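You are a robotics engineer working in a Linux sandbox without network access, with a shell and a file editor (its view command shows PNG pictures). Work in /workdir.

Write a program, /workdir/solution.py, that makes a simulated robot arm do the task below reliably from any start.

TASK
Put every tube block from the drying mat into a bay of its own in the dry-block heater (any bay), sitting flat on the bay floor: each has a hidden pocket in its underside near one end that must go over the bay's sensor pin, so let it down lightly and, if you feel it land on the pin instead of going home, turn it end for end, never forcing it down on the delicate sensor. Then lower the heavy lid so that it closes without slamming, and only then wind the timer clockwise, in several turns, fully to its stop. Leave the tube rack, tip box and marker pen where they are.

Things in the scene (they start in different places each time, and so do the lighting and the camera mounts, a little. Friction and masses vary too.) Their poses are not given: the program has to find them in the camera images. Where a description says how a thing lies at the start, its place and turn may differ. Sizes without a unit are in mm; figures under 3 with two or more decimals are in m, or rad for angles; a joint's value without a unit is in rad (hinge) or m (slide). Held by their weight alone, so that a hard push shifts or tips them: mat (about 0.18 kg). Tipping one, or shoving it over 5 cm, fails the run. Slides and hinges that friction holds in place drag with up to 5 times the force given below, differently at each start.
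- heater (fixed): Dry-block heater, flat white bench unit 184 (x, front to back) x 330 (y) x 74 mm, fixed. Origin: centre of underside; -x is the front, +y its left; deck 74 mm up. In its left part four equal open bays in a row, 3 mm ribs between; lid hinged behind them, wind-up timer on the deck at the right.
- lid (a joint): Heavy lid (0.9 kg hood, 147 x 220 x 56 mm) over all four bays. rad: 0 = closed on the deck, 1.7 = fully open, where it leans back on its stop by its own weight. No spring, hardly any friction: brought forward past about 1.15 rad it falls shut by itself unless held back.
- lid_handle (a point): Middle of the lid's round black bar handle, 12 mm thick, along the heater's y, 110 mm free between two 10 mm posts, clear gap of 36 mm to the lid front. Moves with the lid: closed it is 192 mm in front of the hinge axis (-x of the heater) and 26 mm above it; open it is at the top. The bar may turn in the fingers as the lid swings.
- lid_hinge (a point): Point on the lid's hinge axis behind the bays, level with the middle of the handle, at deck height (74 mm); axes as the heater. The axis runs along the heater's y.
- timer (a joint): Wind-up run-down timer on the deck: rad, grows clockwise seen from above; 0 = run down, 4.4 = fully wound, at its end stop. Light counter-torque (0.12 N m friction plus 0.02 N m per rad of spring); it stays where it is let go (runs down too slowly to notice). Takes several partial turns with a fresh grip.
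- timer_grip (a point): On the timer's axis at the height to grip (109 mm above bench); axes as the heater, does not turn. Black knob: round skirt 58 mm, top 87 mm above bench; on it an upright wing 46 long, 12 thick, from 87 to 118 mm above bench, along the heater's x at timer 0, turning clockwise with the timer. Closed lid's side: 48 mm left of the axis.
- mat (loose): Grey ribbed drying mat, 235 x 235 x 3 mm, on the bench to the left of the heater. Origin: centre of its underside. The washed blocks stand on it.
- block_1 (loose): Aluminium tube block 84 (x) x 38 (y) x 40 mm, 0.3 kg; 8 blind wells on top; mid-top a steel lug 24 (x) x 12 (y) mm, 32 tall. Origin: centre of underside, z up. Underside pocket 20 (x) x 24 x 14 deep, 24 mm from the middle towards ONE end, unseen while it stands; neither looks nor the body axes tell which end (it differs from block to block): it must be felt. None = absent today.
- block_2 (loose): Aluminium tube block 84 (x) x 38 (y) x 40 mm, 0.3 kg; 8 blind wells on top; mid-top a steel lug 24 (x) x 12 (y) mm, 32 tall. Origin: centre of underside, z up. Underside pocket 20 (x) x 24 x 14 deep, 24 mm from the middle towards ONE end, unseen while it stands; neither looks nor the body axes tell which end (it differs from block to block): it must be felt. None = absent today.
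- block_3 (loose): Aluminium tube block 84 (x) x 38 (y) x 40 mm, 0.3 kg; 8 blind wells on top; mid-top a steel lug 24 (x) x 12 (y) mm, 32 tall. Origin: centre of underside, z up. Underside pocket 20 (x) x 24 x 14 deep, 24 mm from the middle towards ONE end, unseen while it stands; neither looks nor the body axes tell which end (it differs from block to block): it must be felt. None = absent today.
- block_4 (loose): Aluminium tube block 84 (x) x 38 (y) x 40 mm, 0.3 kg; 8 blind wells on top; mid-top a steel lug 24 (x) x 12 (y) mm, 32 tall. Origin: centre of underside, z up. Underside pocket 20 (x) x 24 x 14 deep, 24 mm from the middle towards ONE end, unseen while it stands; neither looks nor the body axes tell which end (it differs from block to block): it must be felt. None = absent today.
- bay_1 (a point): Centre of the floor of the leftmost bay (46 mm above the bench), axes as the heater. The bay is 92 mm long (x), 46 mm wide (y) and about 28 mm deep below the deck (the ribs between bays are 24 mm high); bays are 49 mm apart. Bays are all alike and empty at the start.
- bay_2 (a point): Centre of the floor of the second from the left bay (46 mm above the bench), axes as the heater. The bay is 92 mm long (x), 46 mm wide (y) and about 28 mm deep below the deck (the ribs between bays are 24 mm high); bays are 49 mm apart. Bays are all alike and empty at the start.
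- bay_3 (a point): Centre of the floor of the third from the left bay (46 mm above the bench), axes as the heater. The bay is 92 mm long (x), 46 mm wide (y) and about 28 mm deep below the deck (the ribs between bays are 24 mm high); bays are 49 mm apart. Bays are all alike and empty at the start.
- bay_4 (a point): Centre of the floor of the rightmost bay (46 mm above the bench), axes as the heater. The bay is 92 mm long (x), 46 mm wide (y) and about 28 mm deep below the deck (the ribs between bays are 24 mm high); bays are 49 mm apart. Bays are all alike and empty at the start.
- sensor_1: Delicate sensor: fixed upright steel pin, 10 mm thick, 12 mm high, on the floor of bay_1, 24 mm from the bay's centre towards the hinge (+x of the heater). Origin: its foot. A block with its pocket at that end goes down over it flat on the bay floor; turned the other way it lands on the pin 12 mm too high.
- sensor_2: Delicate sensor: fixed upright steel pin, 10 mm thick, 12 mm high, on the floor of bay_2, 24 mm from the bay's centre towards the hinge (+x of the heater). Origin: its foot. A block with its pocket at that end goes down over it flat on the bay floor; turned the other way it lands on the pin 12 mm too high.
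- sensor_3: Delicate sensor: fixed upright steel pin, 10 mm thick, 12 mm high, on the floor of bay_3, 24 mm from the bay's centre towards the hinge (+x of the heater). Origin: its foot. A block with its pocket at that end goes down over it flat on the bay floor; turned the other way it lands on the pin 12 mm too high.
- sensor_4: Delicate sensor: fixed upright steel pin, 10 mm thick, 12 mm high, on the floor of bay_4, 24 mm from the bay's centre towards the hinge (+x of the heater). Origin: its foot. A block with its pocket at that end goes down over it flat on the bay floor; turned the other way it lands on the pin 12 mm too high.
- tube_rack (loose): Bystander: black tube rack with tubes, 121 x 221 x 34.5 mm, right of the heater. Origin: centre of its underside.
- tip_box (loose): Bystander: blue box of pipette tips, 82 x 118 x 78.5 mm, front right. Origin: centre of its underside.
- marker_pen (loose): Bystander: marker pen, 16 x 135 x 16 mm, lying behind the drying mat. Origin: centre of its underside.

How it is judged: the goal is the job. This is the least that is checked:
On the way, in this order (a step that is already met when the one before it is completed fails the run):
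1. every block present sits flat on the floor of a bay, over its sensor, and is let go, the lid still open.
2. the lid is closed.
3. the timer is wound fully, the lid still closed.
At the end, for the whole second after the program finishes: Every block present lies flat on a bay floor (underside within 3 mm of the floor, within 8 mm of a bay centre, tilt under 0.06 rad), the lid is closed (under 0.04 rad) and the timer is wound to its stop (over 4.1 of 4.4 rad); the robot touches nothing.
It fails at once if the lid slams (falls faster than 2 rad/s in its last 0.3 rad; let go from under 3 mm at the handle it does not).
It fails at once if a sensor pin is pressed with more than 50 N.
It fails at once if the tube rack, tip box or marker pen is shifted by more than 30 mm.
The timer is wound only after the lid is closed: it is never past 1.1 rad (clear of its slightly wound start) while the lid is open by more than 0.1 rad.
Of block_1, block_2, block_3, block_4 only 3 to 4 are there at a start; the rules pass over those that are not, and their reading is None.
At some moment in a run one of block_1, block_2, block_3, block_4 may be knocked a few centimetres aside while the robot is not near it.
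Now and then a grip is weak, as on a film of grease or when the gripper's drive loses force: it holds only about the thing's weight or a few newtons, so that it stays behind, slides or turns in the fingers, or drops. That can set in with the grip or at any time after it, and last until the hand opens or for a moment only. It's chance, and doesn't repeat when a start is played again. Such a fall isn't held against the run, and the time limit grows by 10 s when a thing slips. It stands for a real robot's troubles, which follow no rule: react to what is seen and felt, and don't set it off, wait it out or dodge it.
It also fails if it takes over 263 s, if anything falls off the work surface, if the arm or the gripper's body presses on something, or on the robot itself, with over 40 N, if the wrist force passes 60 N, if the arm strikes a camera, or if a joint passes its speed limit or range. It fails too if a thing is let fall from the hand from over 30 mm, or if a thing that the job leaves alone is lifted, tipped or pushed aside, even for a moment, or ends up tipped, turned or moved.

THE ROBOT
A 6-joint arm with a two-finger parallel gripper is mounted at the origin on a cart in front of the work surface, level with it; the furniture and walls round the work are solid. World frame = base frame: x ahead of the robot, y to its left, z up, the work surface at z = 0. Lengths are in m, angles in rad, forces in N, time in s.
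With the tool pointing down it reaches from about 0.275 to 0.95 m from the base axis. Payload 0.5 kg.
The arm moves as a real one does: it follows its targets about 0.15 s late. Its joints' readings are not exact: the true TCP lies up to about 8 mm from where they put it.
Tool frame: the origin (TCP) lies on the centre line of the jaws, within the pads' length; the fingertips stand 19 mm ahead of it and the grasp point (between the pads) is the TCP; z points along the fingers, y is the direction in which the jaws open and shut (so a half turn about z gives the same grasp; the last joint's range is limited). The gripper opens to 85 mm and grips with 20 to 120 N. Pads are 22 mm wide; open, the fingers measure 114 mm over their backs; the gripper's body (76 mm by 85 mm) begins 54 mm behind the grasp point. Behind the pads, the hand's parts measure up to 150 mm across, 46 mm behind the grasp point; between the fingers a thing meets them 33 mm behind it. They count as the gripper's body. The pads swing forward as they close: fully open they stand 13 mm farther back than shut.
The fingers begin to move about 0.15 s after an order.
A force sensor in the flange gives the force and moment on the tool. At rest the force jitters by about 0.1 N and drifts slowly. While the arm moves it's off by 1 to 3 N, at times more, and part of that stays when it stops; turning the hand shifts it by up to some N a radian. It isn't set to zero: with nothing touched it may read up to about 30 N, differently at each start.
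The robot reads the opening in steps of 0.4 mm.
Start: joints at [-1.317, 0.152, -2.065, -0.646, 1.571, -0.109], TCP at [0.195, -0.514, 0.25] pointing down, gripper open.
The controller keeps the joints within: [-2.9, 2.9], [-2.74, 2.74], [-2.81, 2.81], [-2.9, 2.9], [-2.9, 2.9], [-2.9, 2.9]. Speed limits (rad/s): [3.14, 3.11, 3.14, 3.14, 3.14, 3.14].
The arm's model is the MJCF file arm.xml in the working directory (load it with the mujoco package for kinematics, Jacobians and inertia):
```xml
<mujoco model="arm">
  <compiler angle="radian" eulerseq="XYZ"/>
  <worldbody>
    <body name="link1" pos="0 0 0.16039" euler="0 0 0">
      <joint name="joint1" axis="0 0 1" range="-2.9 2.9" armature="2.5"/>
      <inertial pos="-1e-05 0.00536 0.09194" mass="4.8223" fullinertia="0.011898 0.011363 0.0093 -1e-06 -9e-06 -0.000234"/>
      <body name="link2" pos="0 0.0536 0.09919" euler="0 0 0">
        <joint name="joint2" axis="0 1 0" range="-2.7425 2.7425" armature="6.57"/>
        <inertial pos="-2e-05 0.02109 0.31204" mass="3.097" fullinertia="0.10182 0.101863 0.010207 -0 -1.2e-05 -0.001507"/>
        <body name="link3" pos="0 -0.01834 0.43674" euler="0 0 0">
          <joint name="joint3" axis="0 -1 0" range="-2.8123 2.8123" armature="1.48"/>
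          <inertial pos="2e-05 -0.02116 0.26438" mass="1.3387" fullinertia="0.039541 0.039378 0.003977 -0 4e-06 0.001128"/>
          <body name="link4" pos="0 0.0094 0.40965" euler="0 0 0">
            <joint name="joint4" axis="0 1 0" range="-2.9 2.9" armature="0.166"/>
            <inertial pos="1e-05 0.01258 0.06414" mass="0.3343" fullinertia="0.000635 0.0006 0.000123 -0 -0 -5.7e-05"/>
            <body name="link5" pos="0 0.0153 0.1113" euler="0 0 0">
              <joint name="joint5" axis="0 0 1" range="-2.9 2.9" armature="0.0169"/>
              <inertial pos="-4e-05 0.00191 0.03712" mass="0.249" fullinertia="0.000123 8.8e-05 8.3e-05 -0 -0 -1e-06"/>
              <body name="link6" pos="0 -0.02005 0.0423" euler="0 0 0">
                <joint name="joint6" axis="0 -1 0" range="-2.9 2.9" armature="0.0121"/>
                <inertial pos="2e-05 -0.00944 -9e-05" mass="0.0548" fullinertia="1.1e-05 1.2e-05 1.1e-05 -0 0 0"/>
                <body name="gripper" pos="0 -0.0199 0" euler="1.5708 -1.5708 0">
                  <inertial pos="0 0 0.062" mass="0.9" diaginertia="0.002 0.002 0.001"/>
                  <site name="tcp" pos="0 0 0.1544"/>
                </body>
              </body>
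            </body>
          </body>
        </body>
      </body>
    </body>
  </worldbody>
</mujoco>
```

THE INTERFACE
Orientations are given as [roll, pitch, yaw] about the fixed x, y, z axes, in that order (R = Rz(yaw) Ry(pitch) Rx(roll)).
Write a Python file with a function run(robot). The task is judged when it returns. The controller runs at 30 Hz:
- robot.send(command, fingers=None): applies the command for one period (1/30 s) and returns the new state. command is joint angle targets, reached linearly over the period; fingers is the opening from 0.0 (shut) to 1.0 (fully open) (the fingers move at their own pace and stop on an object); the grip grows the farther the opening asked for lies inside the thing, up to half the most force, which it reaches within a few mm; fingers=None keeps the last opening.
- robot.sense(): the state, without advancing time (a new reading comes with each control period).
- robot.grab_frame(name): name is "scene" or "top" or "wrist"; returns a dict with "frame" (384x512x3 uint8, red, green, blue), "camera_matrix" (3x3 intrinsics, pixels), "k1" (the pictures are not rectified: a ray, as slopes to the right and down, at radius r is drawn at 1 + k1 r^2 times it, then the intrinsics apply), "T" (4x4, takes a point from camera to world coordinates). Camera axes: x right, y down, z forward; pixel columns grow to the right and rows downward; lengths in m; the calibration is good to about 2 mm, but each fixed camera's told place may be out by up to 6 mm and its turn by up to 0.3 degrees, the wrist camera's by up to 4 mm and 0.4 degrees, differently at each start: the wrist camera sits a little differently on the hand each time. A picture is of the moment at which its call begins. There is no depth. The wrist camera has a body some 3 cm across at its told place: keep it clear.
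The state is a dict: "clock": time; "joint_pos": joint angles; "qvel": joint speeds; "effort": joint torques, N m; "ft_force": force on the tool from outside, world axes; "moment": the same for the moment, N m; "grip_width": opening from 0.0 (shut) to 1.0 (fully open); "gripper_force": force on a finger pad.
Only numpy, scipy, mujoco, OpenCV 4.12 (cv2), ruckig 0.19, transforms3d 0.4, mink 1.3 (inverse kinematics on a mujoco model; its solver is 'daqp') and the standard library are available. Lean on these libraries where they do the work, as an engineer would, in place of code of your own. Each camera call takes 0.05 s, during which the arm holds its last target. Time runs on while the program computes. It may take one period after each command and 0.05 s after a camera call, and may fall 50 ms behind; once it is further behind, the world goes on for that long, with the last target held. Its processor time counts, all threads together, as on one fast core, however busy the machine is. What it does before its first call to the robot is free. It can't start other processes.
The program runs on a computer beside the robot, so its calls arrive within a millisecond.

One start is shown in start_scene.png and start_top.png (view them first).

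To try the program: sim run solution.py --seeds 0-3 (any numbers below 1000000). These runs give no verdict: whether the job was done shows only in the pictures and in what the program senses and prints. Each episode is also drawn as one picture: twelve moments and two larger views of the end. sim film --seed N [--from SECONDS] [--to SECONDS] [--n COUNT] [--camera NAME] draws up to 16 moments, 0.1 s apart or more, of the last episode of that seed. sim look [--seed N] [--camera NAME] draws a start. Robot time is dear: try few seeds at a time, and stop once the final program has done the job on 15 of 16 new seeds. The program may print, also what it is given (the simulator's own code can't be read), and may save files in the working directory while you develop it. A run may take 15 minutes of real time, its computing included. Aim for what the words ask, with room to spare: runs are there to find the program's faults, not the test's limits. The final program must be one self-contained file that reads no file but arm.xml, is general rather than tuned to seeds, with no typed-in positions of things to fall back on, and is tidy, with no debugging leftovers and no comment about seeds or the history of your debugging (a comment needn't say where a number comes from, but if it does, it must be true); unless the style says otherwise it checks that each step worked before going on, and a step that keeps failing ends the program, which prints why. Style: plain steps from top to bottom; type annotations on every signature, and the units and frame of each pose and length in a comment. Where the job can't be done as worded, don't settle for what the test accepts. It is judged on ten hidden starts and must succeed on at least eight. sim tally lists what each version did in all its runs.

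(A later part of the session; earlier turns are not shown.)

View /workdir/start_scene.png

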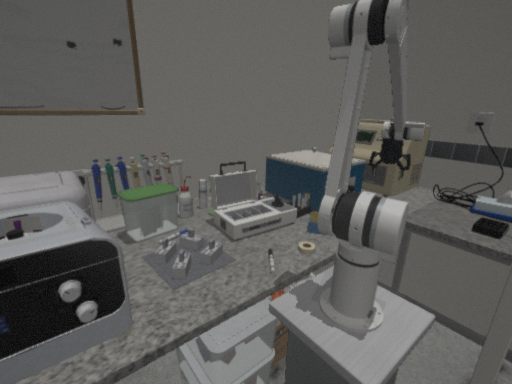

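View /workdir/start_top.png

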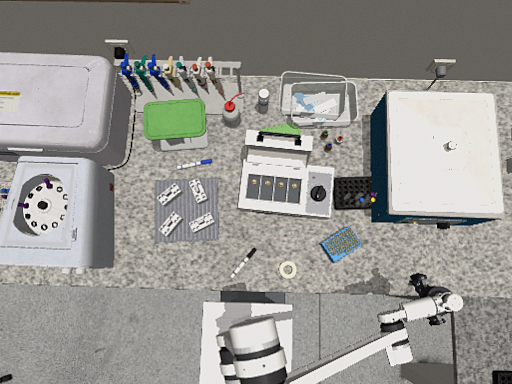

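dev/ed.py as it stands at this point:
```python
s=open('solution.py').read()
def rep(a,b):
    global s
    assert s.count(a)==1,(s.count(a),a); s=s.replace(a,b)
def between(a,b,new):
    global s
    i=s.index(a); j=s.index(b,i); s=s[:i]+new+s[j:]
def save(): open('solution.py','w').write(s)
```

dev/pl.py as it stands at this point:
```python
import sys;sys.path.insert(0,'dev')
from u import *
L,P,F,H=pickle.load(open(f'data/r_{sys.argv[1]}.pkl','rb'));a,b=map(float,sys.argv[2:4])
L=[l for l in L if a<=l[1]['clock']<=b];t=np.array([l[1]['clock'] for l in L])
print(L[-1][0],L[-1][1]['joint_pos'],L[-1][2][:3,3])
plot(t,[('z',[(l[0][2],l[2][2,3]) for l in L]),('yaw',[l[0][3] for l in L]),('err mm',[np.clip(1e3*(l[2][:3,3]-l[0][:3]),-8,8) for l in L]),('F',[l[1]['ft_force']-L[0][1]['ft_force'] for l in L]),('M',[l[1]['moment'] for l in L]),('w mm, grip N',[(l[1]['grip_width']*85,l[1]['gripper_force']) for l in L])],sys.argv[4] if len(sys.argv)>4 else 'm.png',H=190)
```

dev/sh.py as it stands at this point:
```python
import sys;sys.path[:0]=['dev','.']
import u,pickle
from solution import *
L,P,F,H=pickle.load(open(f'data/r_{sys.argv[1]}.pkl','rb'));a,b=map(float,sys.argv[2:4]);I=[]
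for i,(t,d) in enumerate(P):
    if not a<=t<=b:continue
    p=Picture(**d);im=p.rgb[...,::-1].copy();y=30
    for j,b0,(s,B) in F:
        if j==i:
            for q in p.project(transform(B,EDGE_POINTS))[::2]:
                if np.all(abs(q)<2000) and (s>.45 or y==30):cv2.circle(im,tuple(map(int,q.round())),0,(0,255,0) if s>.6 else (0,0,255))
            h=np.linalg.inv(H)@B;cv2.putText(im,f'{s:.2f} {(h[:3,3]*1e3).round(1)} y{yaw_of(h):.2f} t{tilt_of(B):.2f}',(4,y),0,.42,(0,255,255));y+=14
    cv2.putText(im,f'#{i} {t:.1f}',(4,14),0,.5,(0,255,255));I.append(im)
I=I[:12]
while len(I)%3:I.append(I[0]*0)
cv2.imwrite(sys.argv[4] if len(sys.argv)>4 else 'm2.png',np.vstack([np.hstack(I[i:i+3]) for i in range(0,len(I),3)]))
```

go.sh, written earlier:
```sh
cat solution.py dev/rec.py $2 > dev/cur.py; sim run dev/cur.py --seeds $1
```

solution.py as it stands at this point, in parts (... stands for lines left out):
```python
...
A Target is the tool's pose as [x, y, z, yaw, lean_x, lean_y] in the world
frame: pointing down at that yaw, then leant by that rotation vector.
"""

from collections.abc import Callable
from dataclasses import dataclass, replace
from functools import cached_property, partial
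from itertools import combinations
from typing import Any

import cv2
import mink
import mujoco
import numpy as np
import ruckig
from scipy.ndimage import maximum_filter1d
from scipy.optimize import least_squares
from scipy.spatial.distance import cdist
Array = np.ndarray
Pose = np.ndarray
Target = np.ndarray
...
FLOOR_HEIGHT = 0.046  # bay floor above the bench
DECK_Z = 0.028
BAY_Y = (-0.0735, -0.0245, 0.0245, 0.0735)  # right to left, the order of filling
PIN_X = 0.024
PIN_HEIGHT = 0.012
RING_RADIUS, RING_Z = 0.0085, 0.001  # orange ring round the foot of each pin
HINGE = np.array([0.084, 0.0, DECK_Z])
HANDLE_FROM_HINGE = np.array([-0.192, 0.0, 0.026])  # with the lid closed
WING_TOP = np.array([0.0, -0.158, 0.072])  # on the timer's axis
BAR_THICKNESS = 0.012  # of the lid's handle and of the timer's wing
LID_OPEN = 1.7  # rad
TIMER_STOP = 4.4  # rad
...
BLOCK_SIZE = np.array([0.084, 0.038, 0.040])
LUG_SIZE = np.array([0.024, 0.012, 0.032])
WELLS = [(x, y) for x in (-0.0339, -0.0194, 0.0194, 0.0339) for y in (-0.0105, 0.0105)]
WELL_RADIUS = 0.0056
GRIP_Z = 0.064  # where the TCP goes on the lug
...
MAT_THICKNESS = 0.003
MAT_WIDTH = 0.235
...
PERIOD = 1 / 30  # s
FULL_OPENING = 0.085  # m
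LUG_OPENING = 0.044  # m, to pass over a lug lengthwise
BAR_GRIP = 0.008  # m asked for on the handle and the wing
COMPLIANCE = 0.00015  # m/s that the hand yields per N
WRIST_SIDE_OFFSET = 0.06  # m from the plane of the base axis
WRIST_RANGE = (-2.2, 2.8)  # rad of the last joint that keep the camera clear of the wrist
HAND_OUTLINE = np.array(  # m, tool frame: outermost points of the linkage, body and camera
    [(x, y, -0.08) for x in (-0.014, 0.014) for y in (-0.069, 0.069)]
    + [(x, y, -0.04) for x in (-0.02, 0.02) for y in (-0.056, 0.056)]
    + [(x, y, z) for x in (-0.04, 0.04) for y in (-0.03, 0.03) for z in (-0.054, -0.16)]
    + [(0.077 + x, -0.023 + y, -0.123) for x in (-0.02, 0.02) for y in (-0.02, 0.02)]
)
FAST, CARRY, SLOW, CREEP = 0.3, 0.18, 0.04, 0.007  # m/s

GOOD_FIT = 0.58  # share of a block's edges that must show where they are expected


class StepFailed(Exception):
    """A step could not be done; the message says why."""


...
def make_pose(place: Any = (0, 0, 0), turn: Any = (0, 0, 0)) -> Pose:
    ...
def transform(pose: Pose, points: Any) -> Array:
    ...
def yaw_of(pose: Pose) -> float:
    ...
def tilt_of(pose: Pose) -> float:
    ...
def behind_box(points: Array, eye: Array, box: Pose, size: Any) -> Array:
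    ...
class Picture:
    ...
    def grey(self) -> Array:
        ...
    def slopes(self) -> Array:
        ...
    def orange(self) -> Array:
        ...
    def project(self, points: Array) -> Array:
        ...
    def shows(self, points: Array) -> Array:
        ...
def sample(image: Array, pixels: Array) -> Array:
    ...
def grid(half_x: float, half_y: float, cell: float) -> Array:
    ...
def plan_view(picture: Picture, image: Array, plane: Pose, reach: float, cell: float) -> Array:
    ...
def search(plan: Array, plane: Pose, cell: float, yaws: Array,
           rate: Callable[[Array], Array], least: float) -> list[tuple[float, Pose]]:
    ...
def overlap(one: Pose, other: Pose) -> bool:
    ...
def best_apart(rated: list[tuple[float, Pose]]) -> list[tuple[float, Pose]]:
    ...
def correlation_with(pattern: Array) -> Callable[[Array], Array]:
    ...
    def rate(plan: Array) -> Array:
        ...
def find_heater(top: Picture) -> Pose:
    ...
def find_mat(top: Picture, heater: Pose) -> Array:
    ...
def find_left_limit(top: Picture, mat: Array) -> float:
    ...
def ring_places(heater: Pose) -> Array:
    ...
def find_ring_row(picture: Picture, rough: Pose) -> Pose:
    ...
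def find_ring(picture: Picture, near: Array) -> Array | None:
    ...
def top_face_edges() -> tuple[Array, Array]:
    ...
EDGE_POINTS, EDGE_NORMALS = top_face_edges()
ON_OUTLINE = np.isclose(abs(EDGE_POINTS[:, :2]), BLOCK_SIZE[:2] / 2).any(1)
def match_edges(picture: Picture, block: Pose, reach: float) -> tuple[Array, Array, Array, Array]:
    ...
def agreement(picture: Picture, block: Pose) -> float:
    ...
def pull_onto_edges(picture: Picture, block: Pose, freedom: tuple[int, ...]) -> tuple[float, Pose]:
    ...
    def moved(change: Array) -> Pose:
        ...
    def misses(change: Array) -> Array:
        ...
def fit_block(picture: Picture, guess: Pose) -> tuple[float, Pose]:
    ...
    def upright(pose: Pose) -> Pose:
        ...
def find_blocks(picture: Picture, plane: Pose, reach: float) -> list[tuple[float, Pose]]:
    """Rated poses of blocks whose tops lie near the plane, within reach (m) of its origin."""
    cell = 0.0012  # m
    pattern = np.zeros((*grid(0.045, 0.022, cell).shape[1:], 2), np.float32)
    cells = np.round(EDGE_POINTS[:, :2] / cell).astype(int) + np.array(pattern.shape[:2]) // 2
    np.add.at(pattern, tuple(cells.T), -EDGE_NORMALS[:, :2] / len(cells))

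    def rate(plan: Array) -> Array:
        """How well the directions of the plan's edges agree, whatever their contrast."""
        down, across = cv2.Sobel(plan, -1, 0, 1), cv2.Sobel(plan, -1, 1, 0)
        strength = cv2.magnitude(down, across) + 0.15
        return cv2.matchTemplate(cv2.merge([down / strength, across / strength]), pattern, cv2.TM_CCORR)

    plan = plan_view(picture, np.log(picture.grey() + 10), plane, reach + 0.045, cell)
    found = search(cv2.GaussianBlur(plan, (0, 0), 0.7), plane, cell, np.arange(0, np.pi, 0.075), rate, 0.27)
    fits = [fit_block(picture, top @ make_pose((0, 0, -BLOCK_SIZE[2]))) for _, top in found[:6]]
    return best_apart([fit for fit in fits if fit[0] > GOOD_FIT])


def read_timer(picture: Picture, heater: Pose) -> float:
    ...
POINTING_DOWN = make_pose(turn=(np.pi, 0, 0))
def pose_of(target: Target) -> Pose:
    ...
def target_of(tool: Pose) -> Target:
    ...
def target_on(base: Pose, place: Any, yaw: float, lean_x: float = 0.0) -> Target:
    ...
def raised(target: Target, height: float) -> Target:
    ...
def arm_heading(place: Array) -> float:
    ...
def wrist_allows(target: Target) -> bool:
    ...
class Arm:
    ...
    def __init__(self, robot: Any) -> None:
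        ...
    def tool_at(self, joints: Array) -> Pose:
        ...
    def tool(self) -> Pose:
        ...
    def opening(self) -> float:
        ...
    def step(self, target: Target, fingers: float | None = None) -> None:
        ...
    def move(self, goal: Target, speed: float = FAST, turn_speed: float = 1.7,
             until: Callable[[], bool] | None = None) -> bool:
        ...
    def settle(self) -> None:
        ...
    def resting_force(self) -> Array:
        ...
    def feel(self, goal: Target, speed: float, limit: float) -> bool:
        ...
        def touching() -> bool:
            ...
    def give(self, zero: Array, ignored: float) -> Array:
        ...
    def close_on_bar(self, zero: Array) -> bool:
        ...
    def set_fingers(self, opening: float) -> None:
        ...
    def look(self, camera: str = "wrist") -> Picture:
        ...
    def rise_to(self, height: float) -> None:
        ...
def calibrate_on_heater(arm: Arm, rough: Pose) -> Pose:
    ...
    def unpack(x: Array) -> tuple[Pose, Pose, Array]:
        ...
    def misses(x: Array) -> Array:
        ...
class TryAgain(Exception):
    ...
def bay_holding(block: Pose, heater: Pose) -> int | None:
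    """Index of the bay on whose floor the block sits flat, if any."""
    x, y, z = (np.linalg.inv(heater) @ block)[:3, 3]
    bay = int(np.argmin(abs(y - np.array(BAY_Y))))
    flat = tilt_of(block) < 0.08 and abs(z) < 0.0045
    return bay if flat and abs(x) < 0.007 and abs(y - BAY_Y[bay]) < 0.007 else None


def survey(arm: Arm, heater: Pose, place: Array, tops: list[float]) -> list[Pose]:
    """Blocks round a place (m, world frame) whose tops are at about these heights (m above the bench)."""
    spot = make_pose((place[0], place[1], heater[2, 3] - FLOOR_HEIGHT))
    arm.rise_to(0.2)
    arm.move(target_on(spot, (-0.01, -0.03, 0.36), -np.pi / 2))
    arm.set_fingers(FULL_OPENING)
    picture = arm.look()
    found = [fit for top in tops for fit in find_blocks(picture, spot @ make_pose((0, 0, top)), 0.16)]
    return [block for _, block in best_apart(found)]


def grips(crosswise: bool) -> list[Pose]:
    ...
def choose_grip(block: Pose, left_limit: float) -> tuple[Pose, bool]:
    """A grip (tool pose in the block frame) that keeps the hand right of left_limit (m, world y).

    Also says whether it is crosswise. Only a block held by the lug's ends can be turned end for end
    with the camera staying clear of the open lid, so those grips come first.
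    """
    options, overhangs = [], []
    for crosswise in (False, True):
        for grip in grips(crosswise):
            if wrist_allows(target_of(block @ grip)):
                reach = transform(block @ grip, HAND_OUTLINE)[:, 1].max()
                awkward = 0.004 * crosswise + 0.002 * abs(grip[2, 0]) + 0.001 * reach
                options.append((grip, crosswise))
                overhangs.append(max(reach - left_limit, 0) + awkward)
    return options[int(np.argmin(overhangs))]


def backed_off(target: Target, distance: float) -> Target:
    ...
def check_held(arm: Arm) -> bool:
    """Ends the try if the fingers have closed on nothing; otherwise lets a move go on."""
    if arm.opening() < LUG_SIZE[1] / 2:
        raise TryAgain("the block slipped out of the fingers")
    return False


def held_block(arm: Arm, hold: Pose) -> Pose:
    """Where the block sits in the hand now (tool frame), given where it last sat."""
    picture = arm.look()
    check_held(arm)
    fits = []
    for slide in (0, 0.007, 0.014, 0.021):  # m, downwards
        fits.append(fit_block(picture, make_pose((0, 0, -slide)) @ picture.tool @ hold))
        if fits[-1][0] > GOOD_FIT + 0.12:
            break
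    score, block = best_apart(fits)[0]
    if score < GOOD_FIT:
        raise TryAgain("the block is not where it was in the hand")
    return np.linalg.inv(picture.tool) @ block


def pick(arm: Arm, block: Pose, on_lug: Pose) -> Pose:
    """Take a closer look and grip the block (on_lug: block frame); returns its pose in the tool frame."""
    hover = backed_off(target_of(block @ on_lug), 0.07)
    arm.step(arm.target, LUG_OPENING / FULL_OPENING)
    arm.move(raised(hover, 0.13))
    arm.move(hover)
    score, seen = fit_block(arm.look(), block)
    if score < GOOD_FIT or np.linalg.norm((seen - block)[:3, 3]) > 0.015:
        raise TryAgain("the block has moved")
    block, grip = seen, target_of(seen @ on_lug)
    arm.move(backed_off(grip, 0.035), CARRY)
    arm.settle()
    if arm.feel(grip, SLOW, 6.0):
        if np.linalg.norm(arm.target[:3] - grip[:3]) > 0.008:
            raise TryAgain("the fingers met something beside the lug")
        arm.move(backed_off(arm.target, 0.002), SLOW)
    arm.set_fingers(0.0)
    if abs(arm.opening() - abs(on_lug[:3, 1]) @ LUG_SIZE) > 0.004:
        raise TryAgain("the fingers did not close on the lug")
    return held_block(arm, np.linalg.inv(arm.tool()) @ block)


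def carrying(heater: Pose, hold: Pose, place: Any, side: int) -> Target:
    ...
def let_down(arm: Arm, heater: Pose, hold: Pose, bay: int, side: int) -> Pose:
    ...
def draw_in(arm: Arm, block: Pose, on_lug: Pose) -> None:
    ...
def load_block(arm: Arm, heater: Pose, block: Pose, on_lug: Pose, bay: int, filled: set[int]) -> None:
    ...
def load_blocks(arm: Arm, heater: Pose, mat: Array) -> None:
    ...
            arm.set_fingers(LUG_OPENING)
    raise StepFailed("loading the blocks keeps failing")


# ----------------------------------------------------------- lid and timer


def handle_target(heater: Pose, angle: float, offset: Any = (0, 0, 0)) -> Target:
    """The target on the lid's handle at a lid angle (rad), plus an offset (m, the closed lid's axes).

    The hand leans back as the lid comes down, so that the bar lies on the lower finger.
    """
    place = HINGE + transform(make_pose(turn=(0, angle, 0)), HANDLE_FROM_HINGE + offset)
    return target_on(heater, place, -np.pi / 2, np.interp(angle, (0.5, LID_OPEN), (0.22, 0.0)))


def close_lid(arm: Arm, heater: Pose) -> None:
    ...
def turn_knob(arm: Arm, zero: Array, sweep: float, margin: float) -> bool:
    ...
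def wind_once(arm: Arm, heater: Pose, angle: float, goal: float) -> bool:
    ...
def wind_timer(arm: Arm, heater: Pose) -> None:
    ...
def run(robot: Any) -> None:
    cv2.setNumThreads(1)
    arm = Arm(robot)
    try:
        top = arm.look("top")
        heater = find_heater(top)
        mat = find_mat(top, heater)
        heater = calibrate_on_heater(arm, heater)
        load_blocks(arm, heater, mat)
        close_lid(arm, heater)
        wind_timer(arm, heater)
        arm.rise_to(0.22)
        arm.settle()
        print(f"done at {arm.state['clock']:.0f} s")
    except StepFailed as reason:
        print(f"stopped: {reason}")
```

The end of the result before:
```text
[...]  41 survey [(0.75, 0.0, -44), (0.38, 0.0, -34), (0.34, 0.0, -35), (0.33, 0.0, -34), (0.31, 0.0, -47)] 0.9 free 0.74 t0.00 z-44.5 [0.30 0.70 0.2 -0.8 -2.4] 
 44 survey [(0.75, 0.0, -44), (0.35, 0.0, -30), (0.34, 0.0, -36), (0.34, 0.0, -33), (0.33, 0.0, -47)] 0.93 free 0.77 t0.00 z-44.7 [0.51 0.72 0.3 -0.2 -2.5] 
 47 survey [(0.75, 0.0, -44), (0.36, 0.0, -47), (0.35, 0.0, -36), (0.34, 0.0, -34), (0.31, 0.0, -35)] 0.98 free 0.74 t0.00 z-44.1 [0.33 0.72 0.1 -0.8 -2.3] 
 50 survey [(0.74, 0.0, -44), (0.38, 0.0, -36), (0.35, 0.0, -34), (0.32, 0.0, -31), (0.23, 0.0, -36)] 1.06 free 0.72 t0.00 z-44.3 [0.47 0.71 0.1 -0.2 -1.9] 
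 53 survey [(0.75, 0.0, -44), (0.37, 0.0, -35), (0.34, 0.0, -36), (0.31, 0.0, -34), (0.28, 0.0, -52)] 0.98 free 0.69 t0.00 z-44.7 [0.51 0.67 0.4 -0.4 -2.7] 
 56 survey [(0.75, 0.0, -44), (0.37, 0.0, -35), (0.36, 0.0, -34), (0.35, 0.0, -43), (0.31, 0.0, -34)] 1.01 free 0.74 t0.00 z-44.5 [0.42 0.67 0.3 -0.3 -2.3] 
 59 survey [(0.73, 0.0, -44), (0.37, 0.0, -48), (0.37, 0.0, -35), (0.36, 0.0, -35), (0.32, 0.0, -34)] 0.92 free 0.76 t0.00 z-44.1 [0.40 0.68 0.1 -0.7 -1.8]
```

```bash
cd /workdir; python - <<'E'
import sys;sys.path.insert(0,'dev')
from ed import *
rep("GOOD_FIT = 0.58  # share of a block's edges that must show where they are expected","# Shares of a block's edges that show where they are expected.\nFAIR_FIT, GOOD_FIT = 0.48, 0.62")
rep("if fit[0] > GOOD_FIT]","if fit[0] > FAIR_FIT]")
between("def survey","def grips",'''def survey(arm: Arm, heater: Pose, place: Array, tops: list[float]) -> list[tuple[float, Pose]]:
    """Rated blocks round a place (m, world frame) with tops at about these heights (m above the bench).

    If it shows none outside the bays, a second look from elsewhere moves the hand's shadow.
    """
    spot = make_pose((place[0], place[1], heater[2, 3] - FLOOR_HEIGHT))
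    found: list[tuple[float, Pose]] = []
    arm.rise_to(0.2 if place[1] < heater[1, 3] + 0.2 or arm.target[1] < heater[1, 3] + 0.2 else 0.28)
    for view, yaw in (((-0.01, -0.03, 0.36), -np.pi / 2), ((-0.04, 0.03, 0.33), -1.1)):  # m, rad, about the spot
        arm.move(target_on(spot, view, yaw))
        arm.set_fingers(FULL_OPENING)
        picture = arm.look()
        for top in tops:
            found = best_apart(found + find_blocks(picture, spot @ make_pose((0, 0, top)), 0.18))
        if any(bay_holding(block, heater) is None for _, block in found):
            break
    return found


'''.replace("0.2 if place[1] < heater[1, 3] + 0.2 or arm.target[1] < heater[1, 3] + 0.2 else 0.28","0.26"))
rep('''            if wrist_allows(target_of(block @ grip)):
                reach = transform(block @ grip, HAND_OUTLINE)[:, 1].max()
                awkward = 0.004 * crosswise + 0.002 * abs(grip[2, 0]) + 0.001 * reach
''','''            target = target_of(block @ grip)
            if wrist_allows(target):
                reach = transform(block @ grip, HAND_OUTLINE)[:, 1].max()
                awkward = 0.004 * (crosswise + abs(grip[2, 0])) + 0.0002 * abs(target[3] + np.pi / 2)  # m
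''')
between("def held_block","def pick(",'''def held_block(arm: Arm, hold: Pose) -> Pose:
    """The block's pose in the tool frame: the last one, unless the picture clearly shows a slip."""
    picture = arm.look()
    check_held(arm)
    expected = picture.tool @ hold
    score, block = pull_onto_edges(picture, expected, (1, 1, 1, 0, 0, 0))
    if score < GOOD_FIT:
        for may_swing, slide in product((0, 1), np.arange(0, 0.025, 0.006)):  # m, downwards
            other = pull_onto_edges(picture, make_pose((0, 0, -slide)) @ expected, (1, 1, 1, may_swing, 0, 0))
            if other[0] > score + 0.1 * may_swing:
                score, block = other
    slip = np.linalg.norm((block - expected)[:3, 3])
    if score < FAIR_FIT or slip < 0.003:
        return hold
    print(f"  the block has shifted {slip * 1000:.0f} mm in the fingers")
    return np.linalg.inv(picture.tool) @ block


''')
rep("import combinations","import combinations, product")
between("    score, seen = fit_block(arm.look(), block)","    block, grip = seen",'''    picture, top = arm.look(), make_pose(transform(block, (0, 0, BLOCK_SIZE[2])))
    score, seen = fit_block(picture, block)
    if score < GOOD_FIT:
        score, seen = best_apart([(score, seen), *find_blocks(picture, top, 0.025)])[0]
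        seen = seen @ make_pose(turn=(0, 0, np.pi * (seen[:3, 0] @ block[:3, 0] < 0)))
    if score < FAIR_FIT or np.linalg.norm((seen - block)[:2, 3]) > 0.015 or seen[:3, 0] @ block[:3, 0] < 0.98:
        raise TryAgain("the block is not where it was")
''')
between("    side = -1\n","def handle_target",'''    side = -1
    for tries_left in (2, 1, 0):
        arm.move(carrying(heater, hold, (-0.005, y, height), side), CARRY, until=still_held)
        hold = let_down(arm, heater, held_block(arm, hold), bay, side)
        block = arm.tool() @ hold
        if bay_holding(block, heater) == bay:
            break
        stopped_at = (np.linalg.inv(heater) @ block)[2, 3]
        print(f"  it stops {stopped_at * 1000:.1f} mm above the floor")
        if not tries_left:
            raise TryAgain("the block goes home neither way round")
        arm.move(raised(arm.target, height - stopped_at), 1.5 * SLOW, until=still_held)
        if stopped_at < PIN_HEIGHT + 0.006:
            hold = held_block(arm, hold)
            clear = (-0.015, y + 0.012, height)  # m, heater frame: away from the lid and the next lug
            arm.move(carrying(heater, hold, clear, side), CARRY, until=still_held)
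            side = -side
            arm.move(carrying(heater, hold, clear, side), CARRY, until=still_held)

    arm.set_fingers(LUG_OPENING)
    arm.move(backed_off(arm.target, 0.05), 2 * SLOW)
    score, block = fit_block(arm.look(), block)
    if score < FAIR_FIT or bay_holding(block, heater) != bay:
        raise TryAgain("the block does not look seated")


def load_blocks(arm: Arm, heater: Pose, mat: Array, left_limit: float) -> None:
    """Move every block from round the mat's middle into a bay (mat, left_limit: m, world frame)."""
    on_mat = [MAT_THICKNESS + BLOCK_SIZE[2]]
    anywhere = [0.042, 0.064, 0.087, 0.111]  # m above the bench: from on the bench to on the deck
    filled: set[int] = set()
    total, places = 3, [(mat, on_mat)]
    for _ in range(12):
        loose = []
        while places and not loose:
            for score, block in survey(arm, heater, *places.pop()):
                bay = bay_holding(block, heater)
                if bay is not None:
                    filled.add(bay)
                elif score > GOOD_FIT or not loose:
                    loose.append(block)
        if not loose or len(filled) == len(BAY_Y):
            break
        if len(loose) > 1:
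            total = min(max(total, len(filled) + len(loose)), len(BAY_Y))
        block = loose[int(np.argmin([(np.linalg.inv(heater) @ pose)[1, 3] for pose in loose]))]
        bay = min(set(range(len(BAY_Y))) - filled)
        on_lug, crosswise = choose_grip(block, left_limit)
        places = [(mat, on_mat)]
        try:
            if crosswise:
                print("  drawing a block in from the mat's edge")
                draw_in(arm, block, on_lug)
            else:
                load_block(arm, heater, block, on_lug, bay, filled)
                filled.add(bay)
                print(f"block seated in bay {len(BAY_Y) - bay} at {arm.state['clock']:.0f} s")
        except TryAgain as reason:
            print(f"  {reason} at {arm.state['clock']:.0f} s; looking again")
            places.append((arm.tool()[:3, 3], anywhere))
            arm.set_fingers(LUG_OPENING)
        if len(filled) == len(BAY_Y):
            break
    else:
        raise StepFailed("loading the blocks keeps failing")
    if len(filled) < total:
        raise StepFailed(f"{total - len(filled)} of {total} blocks cannot be found")


# ----------------------------------------------------------- lid and timer


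''')
rep("load_blocks(arm, heater, mat)","load_blocks(arm, heater, mat, find_left_limit(top, mat))")
save()
E
time sh go.sh 2-3
```

```text
seed 2: ran (171.57 s, 3.82 s of it while the program computed)
  peaks (forces smoothed over 0.04 s; joint_speed as a share of its limit): {'wrist_N': 40.54, 'joint_speed': 0.66}
  printed:
    heater found; the views agree to 0.13 pixels
      [dev] heater [ 0.4712 -0.0204  0.0494] -0.084 rough err [ 3.2  3.7 -3.4] mount [-1.5 -2.9 -0.8] dq [ 0.0029 -0.0083] cam [ 0.077 -0.023 -0.123]
      it stops 12.2 mm above the floor
    block seated in bay 4 at 42 s
    block seated in bay 3 at 66 s
    block seated in bay 2 at 88 s
      it stops 12.2 mm above the floor
      the block has shifted 4 mm in the fingers
    block seated in bay 1 at 119 s
    lid closed at 138 s
    timer at 1.48 rad
    timer at 2.93 rad
    timer at 4.41 rad, against its stop
    done at 170 s
      [dev] data/r_46255.pkl
seed 3: ran (174.38 s, 4.12 s of it while the program computed)
  peaks (forces smoothed over 0.04 s; joint_speed as a share of its limit): {'wrist_N': 42.01, 'joint_speed': 0.62}
  printed:
    heater found; the views agree to 0.11 pixels
      [dev] heater [ 0.5138 -0.0242  0.0518] 0.026 rough err [-0.9 -3.4 -5.8] mount [-1.5  0.3  0.1] dq [ 0.0021 -0.0084] cam [ 0.077 -0.023 -0.123]
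    block seated in bay 4 at 33 s
    block seated in bay 3 at 57 s
      drawing a block in from the mat's edge
      it stops 12.4 mm above the floor
    block seated in bay 2 at 102 s
    block seated in bay 1 at 124 s
    lid closed at 142 s
    timer at 1.78 rad
    timer at 3.07 rad
    timer at 4.40 rad, against its stop
    done at 173 s
      [dev] data/r_52188.pkl
seed 2 drawn, picture: /workdir/pics/film_21_2.png
seed 3 drawn, picture: /workdir/pics/film_21_3.png
2 run

real	2m25.264s
user	0m0.028s
sys	0m0.004s
```

```bash
cd /workdir; python dev/pl.py 46255 121 171; python dev/pl.py 52188 126 174 m3.png;python dev/sh.py 46255 118 171
```

View /workdir/m.png

View /workdir/m3.png

View /workdir/m2.png

View /workdir/pics/film_21_2.png

```text
[ 0.4558 -0.18    0.22   -1.3408  0.      0.    ] [-0.4988  0.0793 -2.2475 -0.7584  1.5793  0.842 ] [ 0.4556 -0.1799  0.2195]
[ 0.5159 -0.1839  0.22   -1.2363  0.      0.    ] [-0.4522  0.1982 -2.1046 -0.7336  1.5792  0.7841] [ 0.5157 -0.1839  0.2196]
```

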